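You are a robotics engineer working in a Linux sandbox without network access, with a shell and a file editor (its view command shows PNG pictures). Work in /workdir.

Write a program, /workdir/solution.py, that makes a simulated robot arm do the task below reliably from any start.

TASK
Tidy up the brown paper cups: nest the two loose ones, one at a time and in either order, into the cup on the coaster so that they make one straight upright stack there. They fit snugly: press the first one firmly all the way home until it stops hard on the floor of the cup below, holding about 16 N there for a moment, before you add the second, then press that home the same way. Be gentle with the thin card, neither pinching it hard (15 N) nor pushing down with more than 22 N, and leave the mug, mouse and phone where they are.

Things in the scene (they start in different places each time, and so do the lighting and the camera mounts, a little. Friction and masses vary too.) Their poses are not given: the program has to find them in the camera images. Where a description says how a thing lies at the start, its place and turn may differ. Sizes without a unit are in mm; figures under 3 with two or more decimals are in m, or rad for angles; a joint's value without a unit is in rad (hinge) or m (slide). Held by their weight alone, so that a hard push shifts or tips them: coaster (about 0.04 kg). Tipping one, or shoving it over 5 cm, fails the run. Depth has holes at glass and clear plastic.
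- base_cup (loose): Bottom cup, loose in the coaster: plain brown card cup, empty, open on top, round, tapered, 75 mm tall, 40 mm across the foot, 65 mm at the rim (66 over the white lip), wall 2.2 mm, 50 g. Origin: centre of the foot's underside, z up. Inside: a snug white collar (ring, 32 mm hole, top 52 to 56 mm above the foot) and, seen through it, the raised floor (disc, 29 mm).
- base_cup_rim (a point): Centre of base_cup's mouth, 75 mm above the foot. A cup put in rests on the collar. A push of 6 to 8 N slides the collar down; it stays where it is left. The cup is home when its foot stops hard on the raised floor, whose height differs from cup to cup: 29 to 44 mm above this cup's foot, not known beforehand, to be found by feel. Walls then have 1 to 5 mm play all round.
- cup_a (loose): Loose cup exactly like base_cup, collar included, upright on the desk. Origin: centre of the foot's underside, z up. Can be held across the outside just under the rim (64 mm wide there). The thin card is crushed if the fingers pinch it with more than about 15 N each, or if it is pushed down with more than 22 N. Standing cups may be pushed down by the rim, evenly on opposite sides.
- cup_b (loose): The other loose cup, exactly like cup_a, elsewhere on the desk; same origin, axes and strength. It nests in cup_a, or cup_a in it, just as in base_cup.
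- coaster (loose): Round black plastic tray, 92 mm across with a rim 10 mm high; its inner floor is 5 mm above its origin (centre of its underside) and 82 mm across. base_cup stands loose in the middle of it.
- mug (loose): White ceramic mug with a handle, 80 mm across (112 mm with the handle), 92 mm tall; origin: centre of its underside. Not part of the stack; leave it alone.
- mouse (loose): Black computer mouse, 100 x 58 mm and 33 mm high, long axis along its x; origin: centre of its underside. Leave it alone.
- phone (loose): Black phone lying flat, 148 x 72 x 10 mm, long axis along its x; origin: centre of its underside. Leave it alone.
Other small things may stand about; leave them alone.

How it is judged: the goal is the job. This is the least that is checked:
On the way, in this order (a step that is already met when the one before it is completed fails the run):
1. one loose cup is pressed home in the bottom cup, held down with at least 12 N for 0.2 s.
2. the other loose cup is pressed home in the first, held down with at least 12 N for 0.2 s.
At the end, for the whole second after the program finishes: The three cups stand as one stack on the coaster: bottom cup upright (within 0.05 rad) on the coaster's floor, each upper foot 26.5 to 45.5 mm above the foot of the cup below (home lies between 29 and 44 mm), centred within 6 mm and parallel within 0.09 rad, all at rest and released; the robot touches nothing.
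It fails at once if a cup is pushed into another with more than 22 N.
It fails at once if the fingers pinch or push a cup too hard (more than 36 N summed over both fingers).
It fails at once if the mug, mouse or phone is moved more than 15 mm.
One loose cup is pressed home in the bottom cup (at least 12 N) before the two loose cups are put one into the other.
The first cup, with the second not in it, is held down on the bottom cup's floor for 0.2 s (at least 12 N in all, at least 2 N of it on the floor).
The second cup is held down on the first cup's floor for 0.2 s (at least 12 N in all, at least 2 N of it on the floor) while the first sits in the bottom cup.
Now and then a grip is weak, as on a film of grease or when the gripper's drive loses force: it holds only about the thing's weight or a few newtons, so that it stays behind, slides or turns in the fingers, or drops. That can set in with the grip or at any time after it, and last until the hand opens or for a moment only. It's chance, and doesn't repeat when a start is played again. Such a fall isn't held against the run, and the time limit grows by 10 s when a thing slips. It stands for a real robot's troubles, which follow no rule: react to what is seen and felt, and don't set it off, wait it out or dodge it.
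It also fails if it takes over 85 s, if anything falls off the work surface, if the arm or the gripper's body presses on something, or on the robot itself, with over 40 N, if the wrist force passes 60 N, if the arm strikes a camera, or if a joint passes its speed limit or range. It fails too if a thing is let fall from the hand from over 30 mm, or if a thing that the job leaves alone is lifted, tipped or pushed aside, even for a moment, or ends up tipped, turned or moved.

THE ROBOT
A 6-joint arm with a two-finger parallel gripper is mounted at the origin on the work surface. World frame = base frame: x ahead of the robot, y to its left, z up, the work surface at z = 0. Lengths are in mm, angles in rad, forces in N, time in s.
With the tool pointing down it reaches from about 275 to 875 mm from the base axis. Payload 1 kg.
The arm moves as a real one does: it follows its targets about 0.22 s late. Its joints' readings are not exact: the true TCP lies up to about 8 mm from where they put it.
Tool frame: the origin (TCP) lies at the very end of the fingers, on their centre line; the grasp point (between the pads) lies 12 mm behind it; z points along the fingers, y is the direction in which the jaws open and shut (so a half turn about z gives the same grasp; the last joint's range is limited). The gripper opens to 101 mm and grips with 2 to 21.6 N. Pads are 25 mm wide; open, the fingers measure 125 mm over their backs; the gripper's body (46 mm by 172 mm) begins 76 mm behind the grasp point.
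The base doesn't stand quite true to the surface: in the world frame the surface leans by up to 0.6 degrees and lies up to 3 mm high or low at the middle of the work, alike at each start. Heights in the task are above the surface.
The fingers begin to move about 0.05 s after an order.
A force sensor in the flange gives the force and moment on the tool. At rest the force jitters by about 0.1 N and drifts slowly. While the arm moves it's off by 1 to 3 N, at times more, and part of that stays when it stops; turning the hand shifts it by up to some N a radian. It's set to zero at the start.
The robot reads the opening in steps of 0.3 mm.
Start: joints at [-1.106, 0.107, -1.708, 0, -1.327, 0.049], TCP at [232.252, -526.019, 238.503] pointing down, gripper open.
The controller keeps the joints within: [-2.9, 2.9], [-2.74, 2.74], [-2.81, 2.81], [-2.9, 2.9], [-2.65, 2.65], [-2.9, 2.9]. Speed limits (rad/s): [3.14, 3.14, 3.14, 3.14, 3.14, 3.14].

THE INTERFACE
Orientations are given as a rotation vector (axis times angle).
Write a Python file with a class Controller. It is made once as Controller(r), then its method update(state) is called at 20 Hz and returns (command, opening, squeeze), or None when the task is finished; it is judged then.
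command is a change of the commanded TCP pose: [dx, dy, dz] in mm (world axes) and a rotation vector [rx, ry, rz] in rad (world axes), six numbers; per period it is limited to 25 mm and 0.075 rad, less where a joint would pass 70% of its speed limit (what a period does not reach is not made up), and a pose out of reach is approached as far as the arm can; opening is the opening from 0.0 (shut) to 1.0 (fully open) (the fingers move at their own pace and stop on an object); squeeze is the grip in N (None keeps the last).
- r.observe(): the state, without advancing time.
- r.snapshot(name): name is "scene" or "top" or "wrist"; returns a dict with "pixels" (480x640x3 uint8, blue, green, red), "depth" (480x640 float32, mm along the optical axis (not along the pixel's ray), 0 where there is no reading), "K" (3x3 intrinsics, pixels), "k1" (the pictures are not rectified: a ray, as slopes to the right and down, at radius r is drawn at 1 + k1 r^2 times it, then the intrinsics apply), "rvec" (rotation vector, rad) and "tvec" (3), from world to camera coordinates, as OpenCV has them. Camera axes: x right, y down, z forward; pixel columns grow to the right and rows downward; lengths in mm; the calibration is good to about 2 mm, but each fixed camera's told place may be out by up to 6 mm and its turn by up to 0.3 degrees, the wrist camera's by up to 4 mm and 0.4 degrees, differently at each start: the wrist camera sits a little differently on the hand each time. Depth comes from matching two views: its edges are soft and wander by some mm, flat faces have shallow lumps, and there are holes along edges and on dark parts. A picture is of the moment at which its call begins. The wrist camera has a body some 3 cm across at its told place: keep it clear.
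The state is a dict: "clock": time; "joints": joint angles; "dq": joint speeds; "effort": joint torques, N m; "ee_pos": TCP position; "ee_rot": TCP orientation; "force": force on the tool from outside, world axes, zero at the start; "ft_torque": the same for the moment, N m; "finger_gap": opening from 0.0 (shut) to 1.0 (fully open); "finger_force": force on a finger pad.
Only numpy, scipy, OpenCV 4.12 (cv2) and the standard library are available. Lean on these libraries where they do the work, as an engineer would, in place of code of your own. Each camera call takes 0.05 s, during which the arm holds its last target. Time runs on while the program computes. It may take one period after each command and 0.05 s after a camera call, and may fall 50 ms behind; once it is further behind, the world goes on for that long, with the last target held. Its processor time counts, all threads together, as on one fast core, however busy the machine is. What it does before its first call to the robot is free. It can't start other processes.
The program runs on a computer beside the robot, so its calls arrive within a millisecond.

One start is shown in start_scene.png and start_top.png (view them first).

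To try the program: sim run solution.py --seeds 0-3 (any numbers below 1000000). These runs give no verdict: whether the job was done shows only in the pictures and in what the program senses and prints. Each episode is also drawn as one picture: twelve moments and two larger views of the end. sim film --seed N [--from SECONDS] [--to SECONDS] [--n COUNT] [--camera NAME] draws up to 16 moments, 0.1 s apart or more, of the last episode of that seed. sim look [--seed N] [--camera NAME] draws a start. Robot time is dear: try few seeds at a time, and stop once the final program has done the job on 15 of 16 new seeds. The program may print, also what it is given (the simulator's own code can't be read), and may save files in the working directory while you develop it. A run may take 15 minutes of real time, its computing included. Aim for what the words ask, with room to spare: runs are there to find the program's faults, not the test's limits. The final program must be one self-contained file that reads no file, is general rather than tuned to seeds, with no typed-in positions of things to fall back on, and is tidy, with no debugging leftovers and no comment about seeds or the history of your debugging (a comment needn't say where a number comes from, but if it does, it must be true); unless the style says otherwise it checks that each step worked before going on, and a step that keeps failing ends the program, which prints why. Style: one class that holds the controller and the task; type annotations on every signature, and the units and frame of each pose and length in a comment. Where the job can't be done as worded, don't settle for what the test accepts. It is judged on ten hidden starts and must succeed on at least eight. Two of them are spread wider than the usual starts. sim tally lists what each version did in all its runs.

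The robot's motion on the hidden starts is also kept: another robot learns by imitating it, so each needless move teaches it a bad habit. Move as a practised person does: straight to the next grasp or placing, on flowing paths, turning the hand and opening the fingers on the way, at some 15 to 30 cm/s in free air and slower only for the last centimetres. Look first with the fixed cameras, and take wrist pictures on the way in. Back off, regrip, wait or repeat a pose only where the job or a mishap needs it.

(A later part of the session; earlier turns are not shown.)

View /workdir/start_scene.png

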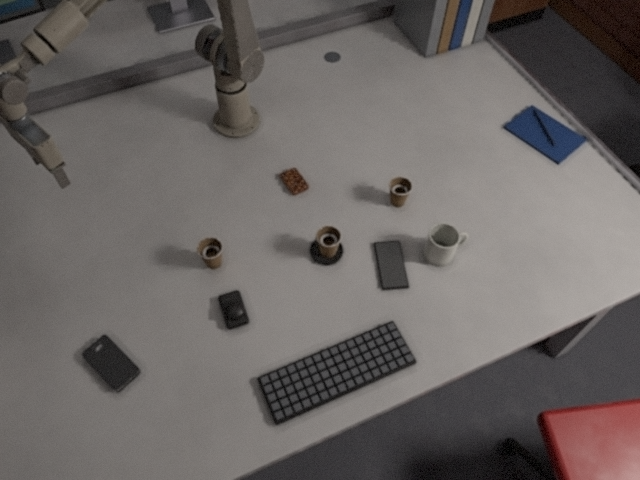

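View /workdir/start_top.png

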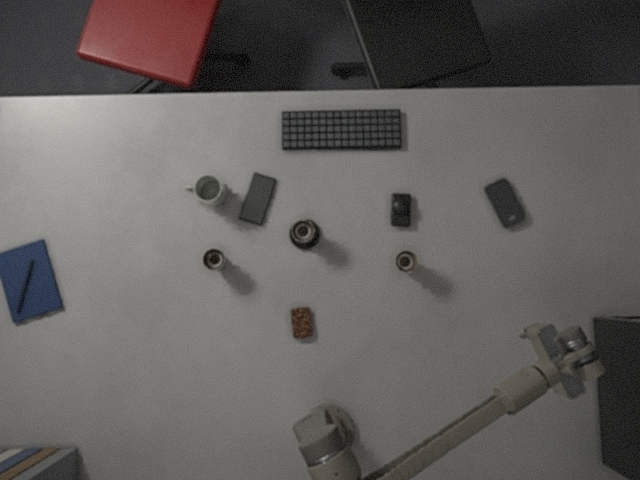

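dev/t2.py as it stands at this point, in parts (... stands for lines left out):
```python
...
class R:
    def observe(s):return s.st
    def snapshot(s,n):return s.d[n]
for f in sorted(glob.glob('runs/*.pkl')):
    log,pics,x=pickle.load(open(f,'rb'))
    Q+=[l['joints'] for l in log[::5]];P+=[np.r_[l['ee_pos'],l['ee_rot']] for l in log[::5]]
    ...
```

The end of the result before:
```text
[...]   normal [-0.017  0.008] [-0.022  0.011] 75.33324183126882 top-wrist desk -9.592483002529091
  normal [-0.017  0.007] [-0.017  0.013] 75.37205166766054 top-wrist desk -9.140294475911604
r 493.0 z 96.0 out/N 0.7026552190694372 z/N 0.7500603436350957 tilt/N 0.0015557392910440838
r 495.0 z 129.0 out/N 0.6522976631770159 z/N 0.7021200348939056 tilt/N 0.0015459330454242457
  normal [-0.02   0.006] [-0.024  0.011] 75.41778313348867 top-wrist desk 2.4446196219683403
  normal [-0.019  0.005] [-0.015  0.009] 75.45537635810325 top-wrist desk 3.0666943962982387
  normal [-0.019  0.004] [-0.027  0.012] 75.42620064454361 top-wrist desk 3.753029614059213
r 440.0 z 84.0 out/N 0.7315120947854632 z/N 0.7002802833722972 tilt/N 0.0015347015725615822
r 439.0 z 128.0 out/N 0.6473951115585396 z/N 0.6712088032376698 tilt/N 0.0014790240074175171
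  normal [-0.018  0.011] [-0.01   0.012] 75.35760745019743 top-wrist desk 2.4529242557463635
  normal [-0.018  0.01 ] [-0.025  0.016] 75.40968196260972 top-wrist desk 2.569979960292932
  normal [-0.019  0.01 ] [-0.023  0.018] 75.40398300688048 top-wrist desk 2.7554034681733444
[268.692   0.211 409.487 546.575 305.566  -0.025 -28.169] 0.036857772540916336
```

```bash
cd /workdir; cat > solution.py <<'E'
"""Nest two loose paper cups into the cup on the coaster and press each one home.

Units are mm, rad, N and s. Frames:
  world  the robot's base frame, z up.
  tool   origin at the fingertips (TCP), z along the fingers, y across the jaws.
A Pose is the hand's (x, y, z, tilt about x, tilt about y, yaw) in the world frame;
without tilt the fingers point straight down.
A Cup is a 2x3 array: the centre of the mouth (mm), then the unit axis from foot to
mouth; it is in the world frame unless a comment says otherwise.
"""
from collections import deque
from typing import Any, Generator, Optional

import cv2
import numpy as np
from scipy import ndimage
from scipy.optimize import least_squares
from scipy.spatial.distance import cdist
from scipy.spatial.transform import Rotation

Array = np.ndarray
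Pose = np.ndarray
Cup = np.ndarray
View = tuple[Array, Array, Array]  # points (mm, world), which are brown, lens (mm, world)
Steps = Generator[None, None, Any]  # yields once per control period

# The cups: lengths in mm in a cup's own frame.
CUP_HEIGHT = 75.0
RIM_RADIUS = 31.2  # to the middle of the wall
HALF_WALL = 1.1
TAPER = 12.5 / 75.0  # mm of radius per mm of height
COLLAR_DEPTH = 19.0  # from the mouth down to the highest collar
HOME_RANGE = (26.5, 46.5)  # rise from cup to cup when home, with measuring error
COASTER_FLOOR = 5.0  # above the desk
BROWN_RATIO = 1.3  # red over blue, relative to the desk's

# The robot.
PERIOD, LAG = 0.05, 0.23  # s
START_TCP = np.array([232.252, -526.019, 238.503])  # mm, world: the first commanded position
SHOULDER, UPPER_ARM, FOREARM, WRIST = 269.0, 409.5, 546.5, 305.5  # mm: height, then lengths
FULL_GAP = 101.0  # mm
FINGER_FRONT = 12.5  # mm, tool x of the fingers' faces towards the camera
PAD_SETBACK = 12.0  # mm from the TCP back to the middle of the pads
YIELD_OUT, YIELD_TILT = 0.66, 0.0015  # mm/N and rad/N: a loaded hand gives way outwards
# Spheres (centre in the tool frame and radius, mm) around the open fingers, body and camera.
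HAND = np.array([[0.0, side * 52.0, z, 14.0] for side in (-1, 1) for z in (-8.0, -35.0, -62.0)]
                + [[0.0, y, -112.0, 32.0] for y in (-64.0, -32.0, 0.0, 32.0, 64.0)]
                + [[80.0, 0.0, -147.0, 25.0]])

# The job.
SPEED, TURN_RATE = 300.0, 1.0  # peak mm/s and rad/s in free air
OPEN_GAP, RIM_GAP, LOST_GAP = 90.0, 57.0, 52.0  # mm between the pads
GRIP_BELOW_RIM = 7.0  # mm from the rim down to the middle of the pads
SQUEEZE, PRESS, BUMP = 12.0, 16.0, 7.0  # N
HOLD_TIME = 0.6  # s
LEANING = 0.15  # rad: a cup or hand tilted less than this counts as upright
TRIES = 6

UP = np.array([0.0, 0.0, 1.0])  # world
XY, Z, TURN, WHOLE = slice(0, 2), slice(2, 3), slice(3, 6), slice(0, 6)  # parts of a Pose


class Controller:
    """Finds the cups, then carries each loose one to the stack and presses it home."""

    def __init__(self, r: Any) -> None:
        self.robot = r
        self.state: dict = {}
        self.task = self.run()
        self.gap = FULL_GAP  # mm, ordered opening
        self.forces: deque = deque(maxlen=8)  # N, recent readings along world z

        self.goal: Pose = np.zeros(6)  # where the planned strokes end
        self.strokes: list[tuple[float, float, Pose]] = []  # start (s), duration (s), change
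        self.sent: Pose = np.zeros(6)  # as commanded so far

        self.rays: dict[str, Array] = {}  # per camera: each pixel's ray in camera axes
        self.mount_error = np.zeros(3)  # mm, tool: bias of the wrist camera's points
        self.desk = np.zeros(3)  # desk height (mm, world) = desk . (x, y, 1)
        self.upright = UP  # world: the desk's normal as the wrist camera sees it
        self.registered = False  # whether the survey has been lined up with the wrist camera
        self.clutter = np.zeros((0, 3))  # mm, world: tops of the things to leave alone
        self.waiting: list[Cup] = []  # loose cups whose turn has not come
        self.stack: Cup = np.zeros((2, 3))  # the top cup of the stack
        self.cup: Cup = np.zeros((2, 3))  # the cup being tidied, where it last stood
        self.held: Cup = np.zeros((2, 3))  # the same cup while gripped, tool frame

    def update(self, state: dict) -> Optional[tuple[Array, float, float]]:
        """Advance the task by one period and return the command for it."""
        self.state = state
        self.forces.append(state["force"][2])
        try:
            next(self.task)
        except StopIteration:
            return None
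        except RuntimeError as reason:
            print(f"Stopped: {reason}.")
            return None
        return self.command(), self.gap / FULL_GAP, SQUEEZE

    # ------------------------------------------------------------------ the task

    def run(self) -> Steps:
        """The whole job."""
        self.goal = np.r_[START_TCP, 0.0, 0.0, self.measured()[5]]
        self.sent = self.goal.copy()
        self.survey()
        self.calibrate_wrist()
        self.waiting.sort(key=self.distance_to)
        while self.waiting:
            self.cup = self.waiting.pop(0)
            yield from self.nest()
        yield from self.settle()
        print("Done: three cups stand in one stack.")

    def nest(self) -> Steps:
        """Bring the cup home in the stack, whatever becomes of it on the way."""
        for _ in range(TRIES):
            pressed = False
            if not self.holding() and self.in_stack(self.cup):
                pressed = yield from self.press_by_rim()
            elif self.holding() or (yield from self.pick()):
                if (yield from self.carry()):
                    pressed = yield from self.press_in_grip()
                elif self.holding():
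                    print(f"{self.now():.1f} s: the cup met something; lifting it to aim again.")
                    continue
            yield from self.let_go()
            yield from self.find_cup()
            if pressed and self.is_home(self.cup):
                self.stack = self.cup.copy()
                return
            print(f"{self.now():.1f} s: the cup is not home; going on from where it is.")
        raise RuntimeError(f"a cup was still not home after {TRIES} tries")

    def pick(self) -> Steps:
        """Reach for the cup, correcting the aim on the way in; True once it is firmly gripped."""
        self.gap = OPEN_GAP
        grasp = self.easiest(self.grasps())
        top = self.cup[0, 2] + RIM_RADIUS * np.linalg.norm(self.cup[1, XY])  # mm, world
        arrival = self.travel(np.r_[grasp[XY], top + 25.0, grasp[TURN]], 0.0)
        seen, next_look = False, arrival - 0.45
        while self.now() < arrival - 0.15 or not seen:
            if self.now() > arrival + 1.0:
                return False
            if self.now() >= next_look:
                seen |= self.refine_cup()
                grasp = self.regrasp(grasp)
                self.steer(grasp, arrival)
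                next_look = self.now() + 0.15
            yield
        self.glide(Z, grasp[2], max(0.55, (self.goal[2] - grasp[2]) / 130.0))
        yield from self.wait(0.15)
        self.refine_cup()
        self.glide(WHOLE, self.regrasp(grasp), 0.25)
        if not (yield from self.lower(self.plan_end() + LAG - 0.05)):
            return False
        self.gap = 0.0
        deadline = self.now() + 0.8
        while self.state["finger_force"] < 0.7 * SQUEEZE and self.now() < deadline:
            yield
        self.held = self.to_tool(self.cup)
        self.held[0, 1] = 0.0
        if not self.holding() or self.now() >= deadline:
            self.gap = OPEN_GAP
            return False
        return True

    def carry(self) -> Steps:
        """Take the gripped cup into the stack's mouth; True when it is just over the collar."""
        yaw = self.easiest([self.pose_for(-COLLAR_DEPTH, yaw) for yaw in self.yaws(self.stack)])[5]
        arrival = self.travel(self.pose_for(20.0, yaw), CUP_HEIGHT - 15.0)
        seen, next_look = False, self.now() + 0.25
        while self.now() < arrival - 0.15 or not seen:
            if not self.holding():
                return False
            if self.now() > arrival + 1.5:
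                raise RuntimeError("the stack is no longer where it stood")
            if self.now() >= next_look:
                seen |= self.watch_load()
                self.steer(self.pose_for(20.0, yaw), arrival)
                next_look = self.now() + (0.2 if arrival - self.now() < 0.8 else 0.35)
            yield
        yield from self.wait(self.plan_end() - 0.25 - self.now())
        self.glide(Z, self.pose_for(8.0 - COLLAR_DEPTH, yaw)[2], 0.55)
        yield from self.wait(0.2)
        self.watch_load()
        self.glide(WHOLE, self.pose_for(8.0 - COLLAR_DEPTH, yaw), 0.25)
        return (yield from self.lower(self.plan_end() - 0.1))

    def lower(self, until: float) -> Steps:
        """Follow the plan down to the time `until` (s); False on a bump or if the cup is lost."""
        rest, carrying = np.median(self.forces), self.gap == 0.0
        while self.now() < until:
            if self.load_over(rest) > BUMP or (carrying and not self.holding()):
                self.halt()
                self.glide(Z, self.state["ee_pos"][2] + 5.0, 0.15)
                return False
            yield
        return True

    def press_in_grip(self) -> Steps:
        """Press the gripped cup home; False if it slides, or is held so that it must be set down."""
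        if np.linalg.norm(self.goal[3:5]) < LEANING:
            return (yield from self.press(self.goal[2] - 4.0, self.finger_gap() - 2.0))
        rest, lowest = np.median(self.forces), self.goal[2] - 35.0  # N; mm, world
        while self.load_over(rest) < 3.0 and self.goal[2] > lowest:
            self.goal[2] -= 15.0 * PERIOD
            yield
        self.glide(Z, self.state["ee_pos"][2], 0.15)
        return False

    def press_by_rim(self) -> Steps:
        """Press a cup that sits in the stack home with the fingertips on its rim."""
        over = self.easiest([np.r_[self.cup[0], 0.0, 0.0, yaw] for yaw in self.yaws(self.cup)])
        over[2] += 16.0
        arrival = self.travel(over, 0.0)
        while self.state["ee_pos"][2] < self.cup[0, 2] + 6.0 and self.now() < arrival + 1.0:
            yield
        self.gap = RIM_GAP
        yield from self.wait(max(0.2, arrival - self.now()))
        if not self.refine_cup():
            return False
        self.glide(WHOLE, np.r_[self.cup[0] + 9.0 * UP, over[TURN]], 0.3)
        yield from self.wait(0.25)
        return (yield from self.press(self.cup[0, 2] + 4.0, 0.0))

    def press(self, contact: float, least_gap: float) -> Steps:
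        """Push down until PRESS is held against a hard stop, then take the load off.

        contact: world z (mm) of the TCP above which nothing is touched yet.
        least_gap: opening (mm) below which the cup is taken to be sliding in the fingers.
        """
        aim, trim = self.goal.copy(), np.zeros(6)
        out = aim[XY] / np.linalg.norm(aim[XY])
        give = np.r_[YIELD_OUT * out, 0.0, YIELD_TILT * out[1], -YIELD_TILT * out[0], 0.0]
        level = np.array([1.0, 1.0, 0.0, 1.0, 1.0, 0.0])  # the parts of a Pose to keep steady
        rest = np.median(self.forces)
        heights: deque = deque(maxlen=round(HOLD_TIME / PERIOD))  # mm, world, at full force
        deadline, home = self.now() + 10.0, False
        while not home and self.now() < deadline:
            height = self.state["ee_pos"][2]
            if height < self.stack[0, 2] + 3.0 or self.finger_gap() < least_gap:
                break
            if height > contact:
                rest = np.median(self.forces)
            else:
                trim += 1.5 * PERIOD * level * (aim - self.measured())
            load = self.load_over(rest)
            aim[2] -= PERIOD * np.clip(1.5 * (PRESS - load), -20.0, 18.0)
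            self.goal = aim + trim - give * (load if load > 1.0 else 0.0)
            if load > PRESS - 1.5:
                heights.append(height)
            else:
                heights.clear()
            home = len(heights) == heights.maxlen and np.ptp(heights) < 0.6
            yield
        aim[2] = self.state["ee_pos"][2] + 1.0
        self.glide(WHOLE, aim, 0.35)
        deadline = self.now() + 0.8
        while self.load_over(rest) > 4.0 and self.now() < deadline:
            yield
        return home

    def let_go(self) -> Steps:
        """Free the hand and, at the stack, start it upwards."""
        at_stack = self.distance_to(self.stack) < 45.0
        if self.gap == 0.0 and not self.holding():
            self.halt()
            if at_stack:  # the shut fingers may be inside the fallen cup's mouth
                self.glide(Z, max(self.goal[2], self.stack[0, 2] + CUP_HEIGHT), 0.3)
                yield from self.settle()
        if self.gap != RIM_GAP:
            self.gap = OPEN_GAP
            deadline = self.now() + 1.5
            while self.finger_gap() < 72.0:
                if self.now() > deadline:
                    raise RuntimeError("the fingers do not open")
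                yield
        if at_stack:
            self.glide(Z, self.state["ee_pos"][2] + 40.0, 0.45)
            yield from self.wait(0.15)

    def find_cup(self) -> Steps:
        """Find where the cup has come to rest: in the stack or, after a mishap, anywhere."""
        last = None
        for _ in range(14):
            view = self.look("wrist")
            found = self.standing_cup(view, self.stack[0], np.arange(26.0, 64.0, 6.0))
            if found is None:
                found = self.stray_cup(view)
            if found is not None:
                rolled = last is None or np.linalg.norm(found[0] - last[0]) > 2.0
                if not rolled or (self.lean(found) < LEANING and self.is_down(found)):
                    self.cup = found
                    return
                yield from self.wait(0.2)
            else:
                yield from self.go_and_look(view)
            last = found
        raise RuntimeError("a cup cannot be found standing or lying at rest")

    def go_and_look(self, view: View) -> Steps:
        """Move the wrist camera over the stray cup, or else out of the fixed cameras' way."""
        stray = self.stray_points(view)
        for name in ("top", "scene"):
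            if stray is None:
                stray = self.stray_points(self.look(name))
        if stray is None:
            place = np.r_[0.85 * self.goal[XY] + 0.15 * START_TCP[XY], START_TCP[2]]  # mm, world
        else:
            place = stray.mean(axis=0) + 90.0 * UP
        if not 280.0 < np.linalg.norm(place[XY]) < 860.0:
            raise RuntimeError("a cup has rolled out of reach")
        yaw = np.arctan2(place[1], place[0])
        self.travel(np.r_[place, 0.0, 0.0, np.clip(self.goal[5], yaw - 1.5, yaw + 1.5)], 0.0)
        yield from self.settle()

    def in_stack(self, cup: Cup) -> bool:
        """Whether the cup stands upright with its foot inside the stack's top cup."""
        foot = cup[0] - CUP_HEIGHT * cup[1] - self.stack[0]  # mm, world axes
        return bool(np.linalg.norm(foot[XY]) < 20.0 and foot[2] < -5.0
                    and self.lean(cup) < LEANING)

    def is_down(self, cup: Cup) -> bool:
        """Whether an upright cup's foot is in the stack or on the desk."""
        return self.in_stack(cup) or self.height_of(cup[0]) < CUP_HEIGHT + 3.0

    def is_home(self, cup: Cup) -> bool:
        """Whether the cup is seen straight in the stack and as deep as a floor can be."""
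        rise = cup[0, 2] - self.stack[0, 2]  # mm
        return self.in_stack(cup) and HOME_RANGE[0] < rise < HOME_RANGE[1] and self.lean(cup) < 0.07

    def lean(self, cup: Cup) -> float:
        """The angle (rad) between a cup's axis and the desk's normal."""
        return float(np.arccos(np.clip(cup[1] @ self.upright, -1.0, 1.0)))

    # ------------------------------------------------------------------ planning

    @staticmethod
    def yaws(cup: Cup) -> Array:
        """The hand's yaws (rad, world) worth trying over a cup."""
        return np.arctan2(cup[0, 1], cup[0, 0]) + np.linspace(-2.1, 2.1, 29)

    def grasps(self) -> list[Pose]:
        """Poses that have the cup's rim between the pads.

        A fallen cup is taken with the hand leaning part of the way towards its mouth,
        so that the hand leans the rest of the way back when the cup is upright.
        """
        if self.lean(self.cup) < LEANING:
            turns = [[0.0, 0.0, yaw] for yaw in self.yaws(self.cup)]
        else:
            tilt = self.tilt_between(UP, self.cup[1])
            heading = np.arctan2(self.cup[1, 1], self.cup[1, 0])
            turns = [[*share * tilt, heading + half_turns * np.pi]
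                     for share in (0.3, 0.42, 0.54) for half_turns in (-2, -1, 0, 1, 2)]
        return [self.regrasp(np.r_[np.zeros(3), turn]) for turn in turns]

    def regrasp(self, pose: Pose) -> Pose:
        """`pose` brought onto the cup as it was last seen, the jaws square to its axis."""
        pose = pose.copy()
        if self.lean(self.cup) >= LEANING:
            heading = np.arctan2(self.cup[1, 1], self.cup[1, 0])
            turn = (heading - pose[5] + np.pi / 2.0) % np.pi - np.pi / 2.0
            pose[3:5] = Rotation.from_rotvec(turn * UP).apply([*pose[3:5], 0.0])[XY]
            pose[5] += turn
        pose[:3] = (self.cup[0] - GRIP_BELOW_RIM * self.cup[1]
                    + self.rotation(pose).apply([0.0, 0.0, PAD_SETBACK]))
        return pose

    def pose_for(self, lift: float, yaw: float) -> Pose:
        """The Pose that has the held cup upright, its foot `lift` mm over the stack's mouth."""
        axis = self.rotation(np.r_[np.zeros(5), yaw]).apply(self.held[1])  # world
        tilt = self.tilt_between(axis, self.upright)
        tilt *= np.clip(np.linalg.norm(tilt) / 0.02 - 1.0, 0.0, 1.0)  # a slight one is noise
        pose = np.r_[np.zeros(3), tilt, yaw]
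        foot = self.held[0] - CUP_HEIGHT * self.held[1]  # mm, tool
        pose[:3] = self.stack[0] + lift * UP - self.rotation(pose).apply(foot)
        return pose

    def easiest(self, poses: list[Pose]) -> Pose:
        """The Pose that needs least turning while it keeps the hand clear and the wrist in range."""
        poses = np.array(poses)
        facing = np.arctan2(self.stack[0, 1], self.stack[0, 0])
        cost = np.abs(poses[:, 5] - facing) + 0.6 * np.abs(poses[:, 5] - self.goal[5])
        hands = self.rotation(poses).as_matrix()
        cost += 2.0 * np.linalg.norm(poses[:, 3:5], axis=1) * self.holding() * (hands[:, 2, 0] < 0)
        for share in np.linspace(0.2, 1.0, 5):
            cost += 20.0 * self.wrist_strain(self.goal + share * (poses - self.goal))
        tops = self.obstacles()
        tops = tops[np.linalg.norm(tops[:, XY] - poses[0, XY], axis=1) < 220.0]
        if len(tops):
            balls = (poses[:, None, :3] + HAND[:, :3] @ hands.transpose(0, 2, 1)).reshape(-1, 3)
            apart = np.hypot(cdist(balls[:, XY], tops[:, XY]),
                             np.maximum(0.0, balls[:, Z] - tops[:, 2])).min(axis=1)
            room = (apart.reshape(len(poses), -1) - HAND[:, 3]).min(axis=1)  # mm
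            cost += 0.01 * np.maximum(0.0, 25.0 - room) ** 2
        return poses[np.argmin(cost)]

    def wrist_strain(self, poses: Array) -> Array:
        """By how much (rad) each Pose takes the wrist too near its limits or its singularity."""
        hands = self.rotation(poses).as_matrix()
        ahead, across, along = hands.transpose(2, 0, 1)
        wrist = poses[:, :3] - WRIST * along - SHOULDER * UP  # mm, world axes, from the shoulder
        span, level = np.linalg.norm(wrist, axis=1), np.linalg.norm(wrist[:, XY], axis=1)
        cosine = (span ** 2 + FOREARM ** 2 - UPPER_ARM ** 2) / (2.0 * span * FOREARM)
        pitch = np.arctan2(wrist[:, 2], level) - np.arccos(np.clip(cosine, -1.0, 1.0))
        forearm = np.c_[wrist[:, XY] * (np.cos(pitch) / level)[:, None], np.sin(pitch)]
        bend = np.arccos(np.clip(np.sum(forearm * along, axis=1), -1.0, 1.0))
        roll = np.arctan2(np.sum(forearm * across, axis=1), np.sum(forearm * ahead, axis=1))
        wound = np.abs(poses[:, 5] - np.arctan2(wrist[:, 1], wrist[:, 0]))
        excess = [0.5 - bend, bend - 2.3, np.abs(roll) - 2.5, wound - 2.6,
                  (span - 0.96 * (UPPER_ARM + FOREARM)) / 100.0, (230.0 - level) / 100.0]
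        return np.maximum(0.0, excess).sum(axis=0)

    def obstacles(self) -> Array:
        """Points (mm, world) on top of the clutter, the stack and the waiting cup."""
        angles = np.linspace(0.0, 2.0 * np.pi, 24, endpoint=False)
        ring = 33.0 * np.c_[np.cos(angles), np.sin(angles), np.zeros(24)]
        return np.vstack([self.clutter] + [cup[0] + ring for cup in self.waiting + [self.stack]])

    def travel(self, target: Pose, hang: float) -> float:
        """Plan one arc over the obstacles to `target`; return the arrival time (s).

        hang: how far (mm) the load reaches below the fingertips.
        """
        tops, start = self.obstacles(), self.planned(self.now())
        apart = cdist(np.linspace(start[XY], target[XY], 20), tops[:, XY])  # mm
        width = 85.0 + 150.0 * max(np.linalg.norm(start[3:5]), np.linalg.norm(target[3:5]))  # mm
        length = np.linalg.norm(target[XY] - start[XY])
        turn = np.linalg.norm(target[TURN] - start[TURN])
        duration = max(0.35, 1.5 * length / SPEED, 1.5 * turn / TURN_RATE)

        def over(near: Array) -> float:
            """World z (mm) at which the TCP and its load just pass over the chosen points."""
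            return float(np.max(tops[near, 2], initial=self.desk_height(start))) + hang + 8.0

        cruise, hover, leave = target[2], target[2], -np.inf  # mm, world z
        if length > 15.0 or turn > 0.2:
            cruise = max(cruise, over(apart.min(axis=0) < width) + 10.0)
            hover = max(hover, over(apart[-1] < width))
            leave = over(apart[0] < width + 0.4 * hang)
            if not hang and self.distance_to(self.cup) < width:
                leave = max(leave, self.cup[0, 2] + 8.0 + 30.0 * np.sin(self.lean(self.cup)))
        if cruise > self.goal[2]:
            self.glide(Z, cruise, max(0.45, 1.5 * (cruise - self.goal[2]) / SPEED))
        delay = 0.0
        while self.planned(self.now() + delay + 0.06)[2] < min(leave, cruise - 2.0):
            delay += PERIOD
        self.glide(XY, target[XY], duration, delay)
        self.glide(TURN, target[TURN], duration, delay)
        self.glide(Z, cruise, duration, delay)
        self.glide(Z, hover, min(0.6, duration), delay + max(0.0, duration - 0.6))
        return self.now() + delay + duration

    def steer(self, target: Pose, arrival: float) -> None:
        """Bend the path to end over `target` and no lower, by `arrival` (s) if there is time."""
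        duration = max(0.25, arrival - self.now(),
                       1.5 * np.linalg.norm(target[TURN] - self.goal[TURN]) / TURN_RATE)
        self.glide(XY, target[XY], duration)
        self.glide(TURN, target[TURN], duration)
        if target[2] > self.goal[2]:
            self.glide(Z, target[2], 0.25)

    # ------------------------------------------------------------------ motion

    def glide(self, part: slice, value: Any, duration: float, delay: float = 0.0) -> None:
        """Add a smooth stroke that takes a part of the goal Pose to `value`; strokes overlap."""
        change = np.zeros(6)
        change[part] = value - self.goal[part]
        self.goal = self.goal + change
        self.strokes = [stroke for stroke in self.strokes if stroke[0] + stroke[1] > self.now()]
        self.strokes.append((self.now() + delay, duration, change))

    def planned(self, time: float) -> Pose:
        """The planned Pose at `time` (s)."""
        pose = self.goal.copy()
        for start, duration, change in self.strokes:
            done = min(max((time - start) / duration, 0.0), 1.0)
            pose -= change * (1.0 - done * done * (3.0 - 2.0 * done))
        return pose

    def plan_end(self) -> float:
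        """When (s) the last stroke ends."""
        return max((start + duration for start, duration, _ in self.strokes), default=0.0)

    def halt(self) -> None:
        """Drop what is left of the plan."""
        self.goal, self.strokes = self.sent.copy(), []

    def wait(self, duration: float) -> Steps:
        """Let the plan run on for `duration` s."""
        end = self.now() + duration - 1e-6
        while self.now() < end:
            yield

    def settle(self) -> Steps:
        """Let the arm finish the plan."""
        yield from self.wait(self.plan_end() + LAG - self.now())

    def command(self) -> Array:
        """The step (mm and rad, world axes) from the commanded Pose to the planned one."""
        step = self.planned(self.now() + PERIOD) - self.sent
        step /= max(1.0, np.linalg.norm(step[:3]) / 22.0, np.linalg.norm(step[TURN]) / 0.055)
        turn = self.rotation(self.sent + step) * self.rotation(self.sent).inv()
        self.sent = self.sent + step
        return np.r_[step[:3], turn.as_rotvec()]

    # ------------------------------------------------------------------ robot state

    def now(self) -> float:
        """The clock (s)."""
        return self.state["clock"]

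    def finger_gap(self) -> float:
        """The measured opening (mm)."""
        return self.state["finger_gap"] * FULL_GAP

    def holding(self) -> bool:
        """Whether the fingers are shut on something as wide as a cup."""
        return self.gap == 0.0 and self.finger_gap() > LOST_GAP

    def load_over(self, rest: float) -> float:
        """How hard (N) the hand pushes down, given the reading `rest` (N) in free air."""
        return float(np.mean(list(self.forces)[-2:]) - rest)

    def distance_to(self, cup: Cup) -> float:
        """Level distance (mm) from the TCP to a cup's mouth."""
        return float(np.linalg.norm(self.state["ee_pos"][XY] - cup[0, XY]))

    def to_tool(self, cup: Cup) -> Cup:
        """A world-frame cup in the tool frame."""
        offset = np.stack([cup[0] - self.state["ee_pos"], cup[1]])
        return Rotation.from_rotvec(self.state["ee_rot"]).inv().apply(offset)

    def to_world(self, cup: Cup) -> Cup:
        """A tool-frame cup in the world frame."""
        turned = Rotation.from_rotvec(self.state["ee_rot"]).apply(cup)
        return np.stack([turned[0] + self.state["ee_pos"], turned[1]])

    def measured(self) -> Pose:
        """The Pose that the joints' readings give."""
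        hand = Rotation.from_rotvec(self.state["ee_rot"])
        tilt = self.tilt_between(UP, hand.apply(-UP))
        ahead = (Rotation.from_rotvec([*tilt, 0.0]).inv() * hand).apply([1.0, 0.0, 0.0])
        return np.r_[self.state["ee_pos"], tilt, np.arctan2(ahead[1], ahead[0])]

    @staticmethod
    def rotation(pose: Array) -> Rotation:
        """The rotation from tool to world axes of a Pose, or of each in an array of them."""
        return (Rotation.from_rotvec(pose[..., TURN] * [1.0, 1.0, 0.0])
                * Rotation.from_rotvec(pose[..., TURN] * UP) * Rotation.from_rotvec([np.pi, 0, 0]))

    @staticmethod
    def tilt_between(start: Array, end: Array) -> Array:
        """The level turn (rad about world x and y) between unit vectors, one of them upright."""
        normal = np.cross(start, end)[XY]
        sine = np.linalg.norm(normal)
        return normal / max(sine, 1e-9) * np.arctan2(sine, start @ end)

    # ------------------------------------------------------------------ pictures

    def cloud(self, name: str) -> tuple[Array, Array, Array]:
        """Take a picture: points (mm, world; NaN in holes), colours and the lens (mm, world)."""
        stride = 2 if name == "wrist" else 1
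        self.state = self.robot.observe()
        shot = self.robot.snapshot(name)
        depth = shot["depth"][::stride, ::stride]
        if name not in self.rays:
            rows, columns = np.mgrid[0:480:stride, 0:640:stride].astype(np.float32)
            slopes = cv2.undistortPoints(np.dstack([columns, rows]).reshape(-1, 1, 2), shot["K"],
                                         np.array([shot["k1"], 0.0, 0.0, 0.0]))
            self.rays[name] = np.dstack([slopes.reshape(*depth.shape, 2), np.ones_like(depth)])
        axes = Rotation.from_rotvec(shot["rvec"]).as_matrix()
        lens = -shot["tvec"] @ axes
        if name == "wrist":
            lens -= Rotation.from_rotvec(self.state["ee_rot"]).apply(self.mount_error)
        points = (self.rays[name] * np.where(depth > 0, depth, np.nan)[..., None]) @ axes + lens
        colours = cv2.blur(shot["pixels"], (3, 3))[::stride, ::stride].astype(np.float32)
        self.state = dict(self.state, clock=self.robot.observe()["clock"])
        return points, colours, lens

    def look(self, name: str) -> View:
        """Take a picture and keep the points that stand out from the desk.

        The wrist camera also corrects the desk's height, and with it all that stands there.
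        """
        points, colours, lens = self.cloud(name)
        desk = self.fit_desk(points)
        heights = points[..., 2] - points[..., XY] @ desk[:2] - desk[2]
        if name == "wrist":
            tips = self.state["ee_pos"]
            self.shift_all((tips[XY] @ desk[:2] + desk[2] - self.desk_height(tips)) * UP)
            self.upright = np.r_[-desk[:2], 1.0] / np.linalg.norm(np.r_[-desk[:2], 1.0])
        else:
            points[..., 2] = heights + self.desk_height(points)
        raised = heights > 12.0
        return points[raised], self.brownness(colours)[raised] > BROWN_RATIO, lens

    def fit_desk(self, points: Array) -> Array:
        """The desk's plane, like self.desk, through a picture's points (mm, world)."""
        sample = points[::5, ::5].reshape(-1, 3)
        sample = sample[self.in_reach(sample) & (np.abs(self.height_of(sample)) < 35.0)]
        if len(sample) < 200:
            return self.desk
        design = np.c_[sample[:, XY], np.ones(len(sample))]
        plane = self.desk + np.median(self.height_of(sample)) * UP
        for band in (8.0, 5.0, 3.0):
            flat = np.abs(sample[:, 2] - design @ plane) < band
            plane = np.linalg.lstsq(design[flat], sample[flat, 2], rcond=None)[0]
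        return plane

    def shift_all(self, shift: Array) -> None:
        """Move the desk and all that is known to stand on it by `shift` (mm, world)."""
        self.desk = self.desk + shift[2] * UP
        self.clutter = self.clutter + shift
        for cup in self.waiting + [self.stack, self.cup]:
            cup[0] += shift

    @staticmethod
    def in_reach(points: Array) -> Array:
        """Which points (mm, world) lie over the part of the desk where the arm works."""
        radius = np.hypot(points[..., 0], points[..., 1])
        return (radius > 200.0) & (radius < 950.0) & (points[..., 0] > 0.0)

    @staticmethod
    def brownness(colours: Array) -> Array:
        """Each pixel's red over blue, relative to most of the picture."""
        ratio = (colours[..., 2] + 2.0) / (colours[..., 0] + 2.0)
        return ratio / np.median(ratio[::8, ::8])

    def desk_height(self, place: Array) -> Any:
        """World z (mm) of the desk under points (mm, world)."""
        return place[..., XY] @ self.desk[:2] + self.desk[2]

    def height_of(self, points: Array) -> Any:
        """Height (mm) of points (mm, world) above the desk."""
        return points[..., 2] - self.desk_height(points)

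    def survey(self) -> None:
        """Find the desk, the three cups and the clutter with the top camera."""
        points, colours, _ = self.cloud("top")
        self.desk = self.fit_desk(points)
        height, in_reach = np.nan_to_num(self.height_of(points)), self.in_reach(points)
        blobs, _ = ndimage.label(ndimage.binary_dilation(height > 20.0, iterations=2))
        robot = np.isin(blobs, np.unique(blobs[height > 220.0]))
        things = in_reach & (height > 14.0) & ~robot

        # A cup is a filled disc of the right height and size, brown for a good part.
        disc = cv2.getStructuringElement(cv2.MORPH_ELLIPSE, (21, 21)).astype(np.float32)
        disc /= disc.sum()
        tall = things & (height > 25.0) & (height < 95.0)
        card = tall & (self.brownness(colours) > BROWN_RATIO - 0.1)
        fill, brown = (cv2.filter2D(mask.astype(np.float32), -1, disc) for mask in (tall, card))
        score = np.where(brown > 0.12, fill + brown, 0.0)[things]
        tops, cups = points[things], []
        others = np.ones(len(tops), bool)
        while len(cups) < 3:
            if score.max(initial=0.0) < 0.6:
                raise RuntimeError(f"only {len(cups)} of the three cups can be seen")
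            centre = tops[np.argmax(score), XY]
            for _ in range(3):
                apart = np.linalg.norm(tops[:, XY] - centre, axis=1)
                centre = tops[(apart < 38.0) & tall[things], XY].mean(axis=0)
            score[apart < 55.0] = 0.0
            others &= apart > 48.0
            cups.append(np.stack([np.r_[centre, self.desk_height(centre) + CUP_HEIGHT], UP]))

        # Keep the highest point of the clutter in each 8 mm cell; soft edges read low.
        tops = tops[others][np.argsort(-tops[others, 2])]
        self.clutter = tops[np.unique(tops[:, XY] // 8.0, axis=0, return_index=True)[1]] + 12.0 * UP

        # The coaster shows as a dark ring around one of the cups.
        low = in_reach & (height < 20.0)
        ground, grey = points[low][:, XY], colours[low].mean(axis=1)
        darkness = [np.percentile(grey[apart < 45.0], 40) / np.percentile(grey[apart < 100.0], 75)
                    for apart in cdist([cup[0, XY] for cup in cups], ground)]
        self.stack = cups.pop(int(np.argmin(darkness)))
        self.stack[0, 2] += COASTER_FLOOR
        self.waiting = cups

    def calibrate_wrist(self) -> None:
        """Measure how far the wrist camera is off its told place from the open fingers it sees."""
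        points = self.cloud("wrist")[0].reshape(-1, 3)
        hand = Rotation.from_rotvec(self.state["ee_rot"]).as_matrix()
        points = (points - self.state["ee_pos"]) @ hand  # mm, tool
        points = points[(points[:, 2] > -60.0) & (points[:, 2] < 10.0)]
        marks = []
        for finger in (points[points[:, 1] > 0.0], points[points[:, 1] < 0.0]):
            if len(finger) < 100:
                raise RuntimeError("the wrist camera does not see the fingers")
            x, y, z = finger.T
            front = np.median(x[x > np.percentile(x, 95) - 1.5])
            pad = np.median(y[(np.abs(z + 14.0) < 6.0) & (np.abs(x - front + 11.0) < 7.0)])
            tip = np.percentile(z[(x > front - 2.0) & (z > -20.0)], 98)
            marks.append([front - FINGER_FRONT, pad, tip + 0.5])
        self.mount_error = np.clip(np.nan_to_num(np.mean(marks, axis=0)), -6.0, 6.0)

    # ------------------------------------------------------------------ cups in pictures

    def refine_cup(self) -> bool:
        """Correct the cup's pose with a wrist picture; False if it is not seen there."""
        view = self.look("wrist")
        if self.lean(self.cup) < LEANING:
            found = self.standing_cup(view, self.cup[0], np.zeros(1))
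        else:
            found = self.fit_cup(view, self.cup, 0.3, 14.0)
        if found is None:
            return False
        if not self.registered:
            self.shift_all(np.r_[(found - self.cup)[0, XY], 0.0])
            self.registered = True
        self.cup = found
        return True

    def watch_load(self) -> bool:
        """Correct the gripped cup's and the stack's poses with a wrist picture; True if both are seen."""
        points, brown, lens = self.look("wrist")
        pads = np.array([[0.0, 0.0, -PAD_SETBACK], [0.0, 0.0, 0.0]])  # tool
        for swing in (0.0, 0.4, -0.4, 0.8, -0.8):  # rad: it may have turned between the pads
            guess = Rotation.from_rotvec([0.0, swing, 0.0]).apply(self.held - pads) + pads
            cup = self.fit_cup((points, brown, lens), self.to_world(guess), 0.2, 7.0)
            if cup is not None:
                self.held = self.to_tool(cup)
                break
        if cup is None or self.distance_to(self.stack) > 130.0:
            return False
        rest = ~self.on_cup(points, cup, 3.0)
        stack = self.standing_cup((points[rest], brown[rest], lens), self.stack[0], np.zeros(1))
        if stack is not None:
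            self.stack = stack
        return stack is not None

    @staticmethod
    def on_cup(points: Array, cup: Cup, margin: float) -> Array:
        """Which points (mm, world) lie inside a cup's outline, widened by `margin` mm."""
        height = (points - cup[0]) @ cup[1]
        radius = np.linalg.norm(points - cup[0] - height[:, None] * cup[1], axis=1)
        return ((radius < RIM_RADIUS + TAPER * height + margin)
                & (height < margin) & (height > -CUP_HEIGHT - margin))

    def stray_points(self, view: View) -> Optional[Array]:
        """The largest patch of brown points (mm, world) that is no known cup or clutter."""
        points = view[0][view[1]]
        points = points[self.in_reach(points) & (self.height_of(points) > 25.0)
                        & (points[:, 2] < self.stack[0, 2] + 90.0)]
        for cup in self.waiting + [self.stack]:
            beside = np.linalg.norm(points[:, XY] - cup[0, XY], axis=1) > 42.0
            points = points[beside | (points[:, 2] > cup[0, 2] + 12.0)]
        points = points[::max(1, len(points) // 400)]
        tall = self.clutter[self.height_of(self.clutter) > 45.0]
        points = points[cdist(points[:, XY], tall[:, XY]).min(axis=1, initial=np.inf) > 8.0]
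        if len(points) < 40:
            return None
        apart = cdist(points, points)
        patch = points[apart[np.argmax((apart < 40.0).sum(axis=1))] < 75.0]
        return patch if len(patch) >= 40 else None

    def stray_cup(self, view: View) -> Optional[Cup]:
        """The cup that stands, leans or lies in a wrist view where no known cup is."""
        patch = self.stray_points(view)
        if patch is None:
            return None
        middle = patch.mean(axis=0)
        cup = self.standing_cup(view, np.r_[middle[XY], np.percentile(patch[:, 2], 98)], np.zeros(1))
        if cup is not None and self.on_cup(patch, cup, 3.0).mean() > 0.9:
            return cup
        best, most = None, 0.8
        for lean, count, drop in ((1.4, 8, 14.0), (0.5, 4, 0.0)):
            for heading in np.linspace(0.0, 2.0 * np.pi, count, endpoint=False):
                axis = Rotation.from_euler("yz", [lean, heading]).apply(UP)
                guess = np.stack([middle + 30.0 * axis - drop * UP, axis])
                cup = self.fit_cup(view, guess, 1.0, 20.0)
                share = 0.0 if cup is None else self.on_cup(patch, cup, 3.0).mean()
                if share > most:
                    best, most = cup, share
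                if most > 0.95:
                    return best
        return best

    def standing_cup(self, view: View, near: Array, rises: Array) -> Optional[Cup]:
        """The upright cup with its mouth about one of `rises` (mm) above `near` (mm, world)."""
        points = view[0][view[1]] - near
        points = points[(np.linalg.norm(points[:, XY], axis=1) < 65.0)
                        & (points[:, 2] > rises[0] - 25.0) & (points[:, 2] < rises[-1] + 6.0)]
        if len(points) < 60:
            return None
        points = points[::max(1, len(points) // 150)]
        # For each trial centre, a wall point's radius names the height of the mouth.
        centres = np.mgrid[-28.0:29.0:2.0, -28.0:29.0:2.0].reshape(2, -1).T
        mouths = points[:, 2] + (RIM_RADIUS - cdist(centres, points[:, XY])) / TAPER
        votes = np.stack([((np.abs(mouths - rise - 4.0) < 10.0) & (points[:, 2] < rise + 4.0)).sum(1)
                          for rise in rises])
        rise, centre = np.unravel_index(np.argmax(votes), votes.shape)
        guess = np.stack([near + np.r_[centres[centre], rises[rise]], self.upright])
        cup = self.fit_cup(view, guess, 0.02, 4.0)
        if cup is None or not rises[0] - 8.0 < cup[0, 2] - near[2] < rises[-1] + 8.0:
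            return None
        return cup

    def fit_cup(self, view: View, guess: Cup, play: float, gate: float) -> Optional[Cup]:
        """Fit a cup to the brown points within `gate` mm of the wall of `guess`.

        play: roughly how far (rad) the guessed axis may be out.
        """
        frame = Rotation.align_vectors([guess[1]], [UP])[0].as_matrix()
        points, lens = (view[0] - guess[0]) @ frame, (view[2] - guess[0]) @ frame  # mm, guess
        close = np.linalg.norm(points + 30.0 * UP, axis=1) < 70.0
        points, wall = points[close], points[close & view[1]]
        wall = wall[::max(1, len(wall) // 600)]

        def shape(x: Array, cloud: Array) -> tuple[Array, Array, Array]:
            """Distance off the visible wall, height and radial offset (mm) for the cup x."""
            axis = np.array([x[3], x[4], 1.0]) / np.sqrt(1.0 + x[3] ** 2 + x[4] ** 2)
            height = (cloud - x[:3]) @ axis
            radial = cloud - x[:3] - height[:, None] * axis
            radius = np.sqrt(np.einsum("ij,ij->i", radial, radial))
            normal = radial - TAPER * radius[:, None] * axis
            side = np.tanh(np.einsum("ij,ij->i", normal, lens - cloud) / 300.0)
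            return radius - RIM_RADIUS - TAPER * height - HALF_WALL * side, height, radial

        def misfit(x: Array, cloud: Array) -> Array:
            """The wall distances (mm), with a pull towards the guessed height and axis."""
            return np.r_[shape(x, cloud)[0], np.tile(x[2:] / play * [0.002, 0.2, 0.2], 6)]

        x = np.zeros(5)  # the mouth (mm) and the axis' slopes, in the frame of the guess
        for band in [gate] + [band for band in (7.0, 2.5) if band < gate]:
            off, height, _ = shape(x, wall)
            used = wall[(np.abs(off) < band) & (height < 5.0 + band) & (height > -CUP_HEIGHT)]
            if len(used) < 40:
                return None
            x = least_squares(misfit, x, args=(used,), loss="soft_l1", f_scale=0.5,
                              x_scale=[1.0, 1.0, 6.0, 0.03, 0.03], ftol=1e-3, max_nfev=10).x
        if np.mean(np.abs(shape(x, used)[0]) < 1.2) < 0.7:
            return None

        # The cone's size gives the mouth's height only roughly; the wall's edge gives it well.
        off, height, radial = shape(x, points)
        edge = (np.abs(off) < 2.0) & (np.abs(height) < 12.0)
        sector = (np.arctan2(radial[edge, 1], radial[edge, 0]) + np.pi) // (np.pi / 12.0)
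        sectors, counts = np.unique(sector, return_counts=True)
        if np.sum(counts >= 4) < 7:
            return None
        rim = np.median(ndimage.maximum(height[edge], sector, sectors[counts >= 4])) - 0.8
        if abs(rim) > 8.0:
            return None
        axis = np.r_[x[3:], 1.0] / np.linalg.norm(np.r_[x[3:], 1.0])
        return np.stack([guess[0] + frame @ (x[:3] + rim * axis), frame @ axis])
E
cd dev; cat > t3.py <<'E'
import sys,time;sys.path.insert(0,'..')
from v1 import *
src=open('../solution.py').read().replace("        if abs(rim) > 8.0:","        self.dbg=(round(float(rim),1),int(np.sum(counts>=4)),len(used))\n        if abs(rim) > 8.0:")
S={};exec(src,S)
np.set_printoptions(precision=1)
class R:
    def observe(s):return s.st
    def snapshot(s,n):return s.d[n]
for f in (sys.argv[1:] or sorted(glob.glob('runs/*.pkl'))):
    log,pics,x=pickle.load(open(f,'rb'));r=R();c=S['Controller'](r);print(f)
    r.st=pics[0][1];r.d={'top':pics[0][2],'wrist':pics[1][2]};c.survey();c.calibrate_wrist();c.waiting.sort(key=c.distance_to);print(len(c.clutter),c.clutter[:,2].max())
    last=''
    for n,st,s in pics[2:]:
        l=[l for l in log if l['clock']<=st['clock']+1e-6][-1];r.st=st;r.d={n:s};t=time.time();tag=[l for l in log if l['clock']<st['clock']-1e-6][-1]['tag']
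        c.dbg=None
        if tag=='pick':
            if last!='pick': c.cup=c.waiting.pop(0)
            ok=c.refine_cup();o=c.cup[0]
        elif tag=='carry':
            if last!='carry': c.held=l['held'].copy()
            ok=c.watch_load();o=c.stack[0]
        else:
            v=c.look('wrist');k=c.standing_cup(v,c.stack[0],np.arange(26,64,6.));ok=k is not None;o=k[0];c.stack=k
        last=tag;print('  %.2f'%st['clock'],tag,ok,st['ee_pos']-o,o,'h%.1f'%c.height_of(o),c.dbg,'%.0fms'%((time.time()-t)*1e3))
E
OMP_NUM_THREADS=1 OPENBLAS_NUM_THREADS=1 python3 t3.py
```

```text
runs/57648110.pkl
1354 93.7113489870153
  1.50 pick True [-88.4 -53.9  60.5] [ 511.3 -344.3   79.5] h75.5 (-1.0, 24, 453) 16ms
  1.70 pick True [-51.5 -29.1  40.9] [ 511.5 -344.    79.2] h75.4 (-1.0, 24, 488) 15ms
  2.00 pick True [-10.6  -4.4  19.6] [ 511.6 -343.6   78.8] h75.2 (-0.7, 24, 568) 14ms
  3.10 carry False [ -90.9 -412.6  -10.3] [598.2  72.8  83.6] h80.0 (-0.9, 24, 495) 12ms
  3.35 carry False [ -83.4 -399.4   45.9] [598.2  72.8  83.9] h80.0 (-0.6, 24, 491) 13ms
  3.60 carry False [ -74.6 -358.9   66.5] [598.2  72.8  83.8] h80.0 (-0.9, 24, 493) 13ms
  3.85 carry False [ -63.4 -300.7   69.2] [598.2  72.8  83.4] h80.0 (-1.1, 24, 496) 15ms
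  4.10 carry False [ -49.8 -232.2   70. ] [598.2  72.8  83.1] h80.0 (-1.0, 24, 494) 14ms
  4.40 carry False [ -33.5 -144.6   70.3] [598.2  72.8  82.6] h80.0 (-0.8, 24, 497) 14ms
  4.65 carry True [-23.2 -74.5  70. ] [600.2  67.2  82.6] h80.3 (-0.9, 24, 585) 26ms
  5.10 carry True [-4.8 -6.9 76.2] [600.7  67.9  82.5] h80.4 (-0.9, 16, 424) 24ms
  9.75 let_go_and_find True [  1.6   0.  -17. ] [596.1  67.9 116.3] h114.6 (-0.8, 24, 518) 17ms
  10.40 pick True [  23.1 -121.5   60.9] [566.4 258.8  76.1] h74.8 (-1.5, 24, 543) 16ms
  10.60 pick True [ 14.1 -71.7  54. ] [566.5 259.2  76. ] h75.0 (-0.6, 21, 526) 14ms
  10.90 pick True [  3.7 -11.9  27.1] [566.1 259.4  75.5] h74.9 (0.1, 24, 562) 14ms
  12.00 carry False [-34.3 189.2 -49.5] [596.1  67.9 115.2] h114.6 (-0.8, 24, 512) 13ms
  12.25 carry False [-27.6 171.1   5.4] [596.1  67.9 115.7] h114.6 (-0.5, 24, 497) 13ms
  12.50 carry True [-14.6 111.7  64.1] [596.1  69.6 115.6] h113.9 (-0.2, 24, 591) 23ms
  12.90 carry True [ 0.2 16.6 79.6] [596.4  68.6 116.2] h113.9 (-1.6, 14, 228) 23ms
  17.30 let_go_and_find True [ -2.3  -1.4 -18.9] [598.   69.6 159.1] h157.1 (-0.9, 24, 540) 18ms
runs/59393606.pkl
1429 100.17721362147063
  1.30 pick True [-110.8  -46.4   72.9] [ 541.8 -400.7   80.6] h76.8 (-0.9, 24, 492) 10ms
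  1.50 pick True [-65.7 -28.5  53.3] [ 541.9 -400.4   80.1] h76.3 (-0.5, 24, 542) 10ms
  1.80 pick True [-13.2  -6.   32.5] [ 541.5 -400.1   79.3] h75.3 (-0.5, 24, 474) 10ms
  2.95 carry False [  47.8 -332.8  -10.4] [489.4 -63.6  82.1] h80.0 (-0.2, 24, 522) 10ms
  3.20 carry False [  49.8 -322.3   49.4] [489.4 -63.6  82.3] h80.0 (-0.6, 24, 520) 9ms
  3.45 carry False [  44.3 -279.9   81.3] [489.4 -63.6  82.3] h80.0 (-0.3, 24, 578) 9ms
  3.70 carry False [  33.7 -216.7   85.8] [489.4 -63.6  82.1] h80.0 (-0.3, 24, 519) 9ms
  3.95 carry False [  21.9 -144.6   86.9] [489.4 -63.6  81.9] h80.0 (-0.3, 24, 524) 9ms
  4.20 carry True [ 10.  -76.7  87.6] [489.6 -63.4  81.6] h79.8 (-1.4, 19, 615) 22ms
  4.55 carry True [  1.2 -14.8  86.5] [489.9 -62.7  81.6] h80.1 (-1.4, 13, 439) 21ms
  8.85 let_go_and_find True [  0.5   0.1 -16.7] [488.8 -62.6 123.3] h122.1 (-0.3, 24, 478) 13ms
  10.75 pick True [ 17.  -87.6  69.6] [414.3 386.   74.4] h75.8 (-1.3, 20, 609) 11ms
  11.00 pick True [  8.8 -37.9  58.4] [414.  386.4  73.8] h75.3 (-0.7, 24, 585) 10ms
  11.30 pick True [ 3.8 -6.7 33.6] [413.6 386.3  73.5] h75.1 (-1.1, 24, 568) 10ms
  12.40 carry False [-78.2 445.7 -58.7] [488.8 -62.6 122.5] h122.1 (-0.3, 24, 551) 10ms
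  12.65 carry False [-75.8 441.3  -5.5] [488.8 -62.6 122.7] h122.1 (-0.4, 24, 547) 10ms
  12.90 carry False [-68.5 413.8  56.9] [488.8 -62.6 123. ] h122.1 (-0.4, 24, 532) 10ms
  13.15 carry False [-59.6 363.1  76.9] [488.8 -62.6 123.1] h122.1 (-0.4, 24, 541) 11ms
  13.40 carry False [-48.2 299.6  79.7] [488.8 -62.6 123.2] h122.1 (-0.7, 24, 546) 11ms
  13.65 carry False [-35.6 228.4  80.1] [488.8 -62.6 123.3] h122.1 (-0.5, 24, 553) 11ms
  13.90 carry False [-23.1 156.5  80. ] [488.8 -62.6 123.4] h122.1 (-0.7, 24, 553) 11ms
  14.15 carry True [-13.2  88.5  80.2] [488.9 -60.6 122.5] h121.1 (-1.0, 24, 565) 19ms
  14.40 carry True [-5.  38.4 79.3] [488.7 -61.5 123.3] h121.7 (-2.2, 19, 616) 21ms
  14.70 carry True [ 0.1  6.7 77.7] [489.2 -61.6 123.4] h121.7 (-1.8, 15, 523) 19ms
  19.45 let_go_and_find True [  0.    1.1 -17.9] [489.3 -62.2 157.2] h155.8 (-0.6, 24, 462) 16ms
runs/61884390.pkl
1355 103.70407550138225
  1.88 pick True [-54.5 -68.6  59. ] [ 493.6 -196.    76.9] h75.2 (-0.2, 24, 625) 11ms
  2.08 pick True [-30.4 -36.1  44.5] [ 493.3 -195.3   76.8] h75.3 (-0.1, 24, 489) 11ms
  2.38 pick True [-5.4 -7.2 30.9] [ 493.4 -194.7   76.6] h75.1 (-0.2, 24, 563) 11ms
  3.48 carry False [ 66.1 -63.2  -9.9] [ 422.2 -129.5   80.6] h80.0 (-0.2, 24, 481) 20ms
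  3.73 carry True [ 66.7 -64.3  48.5] [ 422.3 -127.3   78.4] h77.6 (-4.2, 10, 812) 17ms
  4.08 carry False [ 20.1 -17.9  83.4] [ 422.3 -127.3   78.3] h77.6 (-0.1, 24, 537) 15ms
  8.22 let_go_and_find True [ -3.9  -1.3 -17.3] [ 420.  -123.2  114.7] h114.4 (0.1, 24, 511) 13ms
  9.93 pick True [-14.9 -91.   60.3] [489.6 280.   74.2] h75.3 (-0.9, 20, 583) 11ms
  10.12 pick True [ -8.  -48.8  53.1] [489.6 280.2  74.4] h75.5 (-0.1, 22, 539) 9ms
  10.43 pick True [-1.3 -9.1 32.1] [489.1 280.6  73.8] h75.1 (-0.1, 24, 563) 11ms
  11.53 carry False [ 64.7 401.4 -49.6] [ 420.  -123.2  114. ] h114.4 (0.2, 24, 557) 10ms
  11.78 carry False [ 65.2 395.9   4.6] [ 420.  -123.2  114.3] h114.4 (0.2, 24, 549) 9ms
  12.03 carry False [ 63.4 365.5  63.1] [ 420.  -123.2  114.6] h114.4 (0.1, 24, 543) 10ms
  12.28 carry False [ 54.  311.2  77.8] [ 420.  -123.2  114.6] h114.4 (0.3, 24, 543) 10ms
  12.53 carry False [ 43.1 244.3  79.8] [ 420.  -123.2  114.7] h114.4 (0.3, 24, 547) 10ms
  12.78 carry False [ 31.2 171.9  80.2] [ 420.  -123.2  114.8] h114.4 (0.5, 24, 553) 9ms
  13.03 carry True [ 19.3 103.7  80.8] [ 420.1 -124.1  114.1] h113.6 (-1.1, 24, 508) 18ms
  13.28 carry True [ 8.9 48.2 80.4] [ 420.4 -124.7  114.4] h113.7 (-1.3, 20, 631) 19ms
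  13.57 carry True [ 0.7 10.1 78.5] [ 420.7 -125.2  114.1] h113.4 (-1.2, 15, 498) 17ms
  17.62 let_go_and_find True [ -0.1  -0.4 -18.3] [ 419.3 -124.7  155.5] h155.0 (-0.0, 24, 519) 14ms
```

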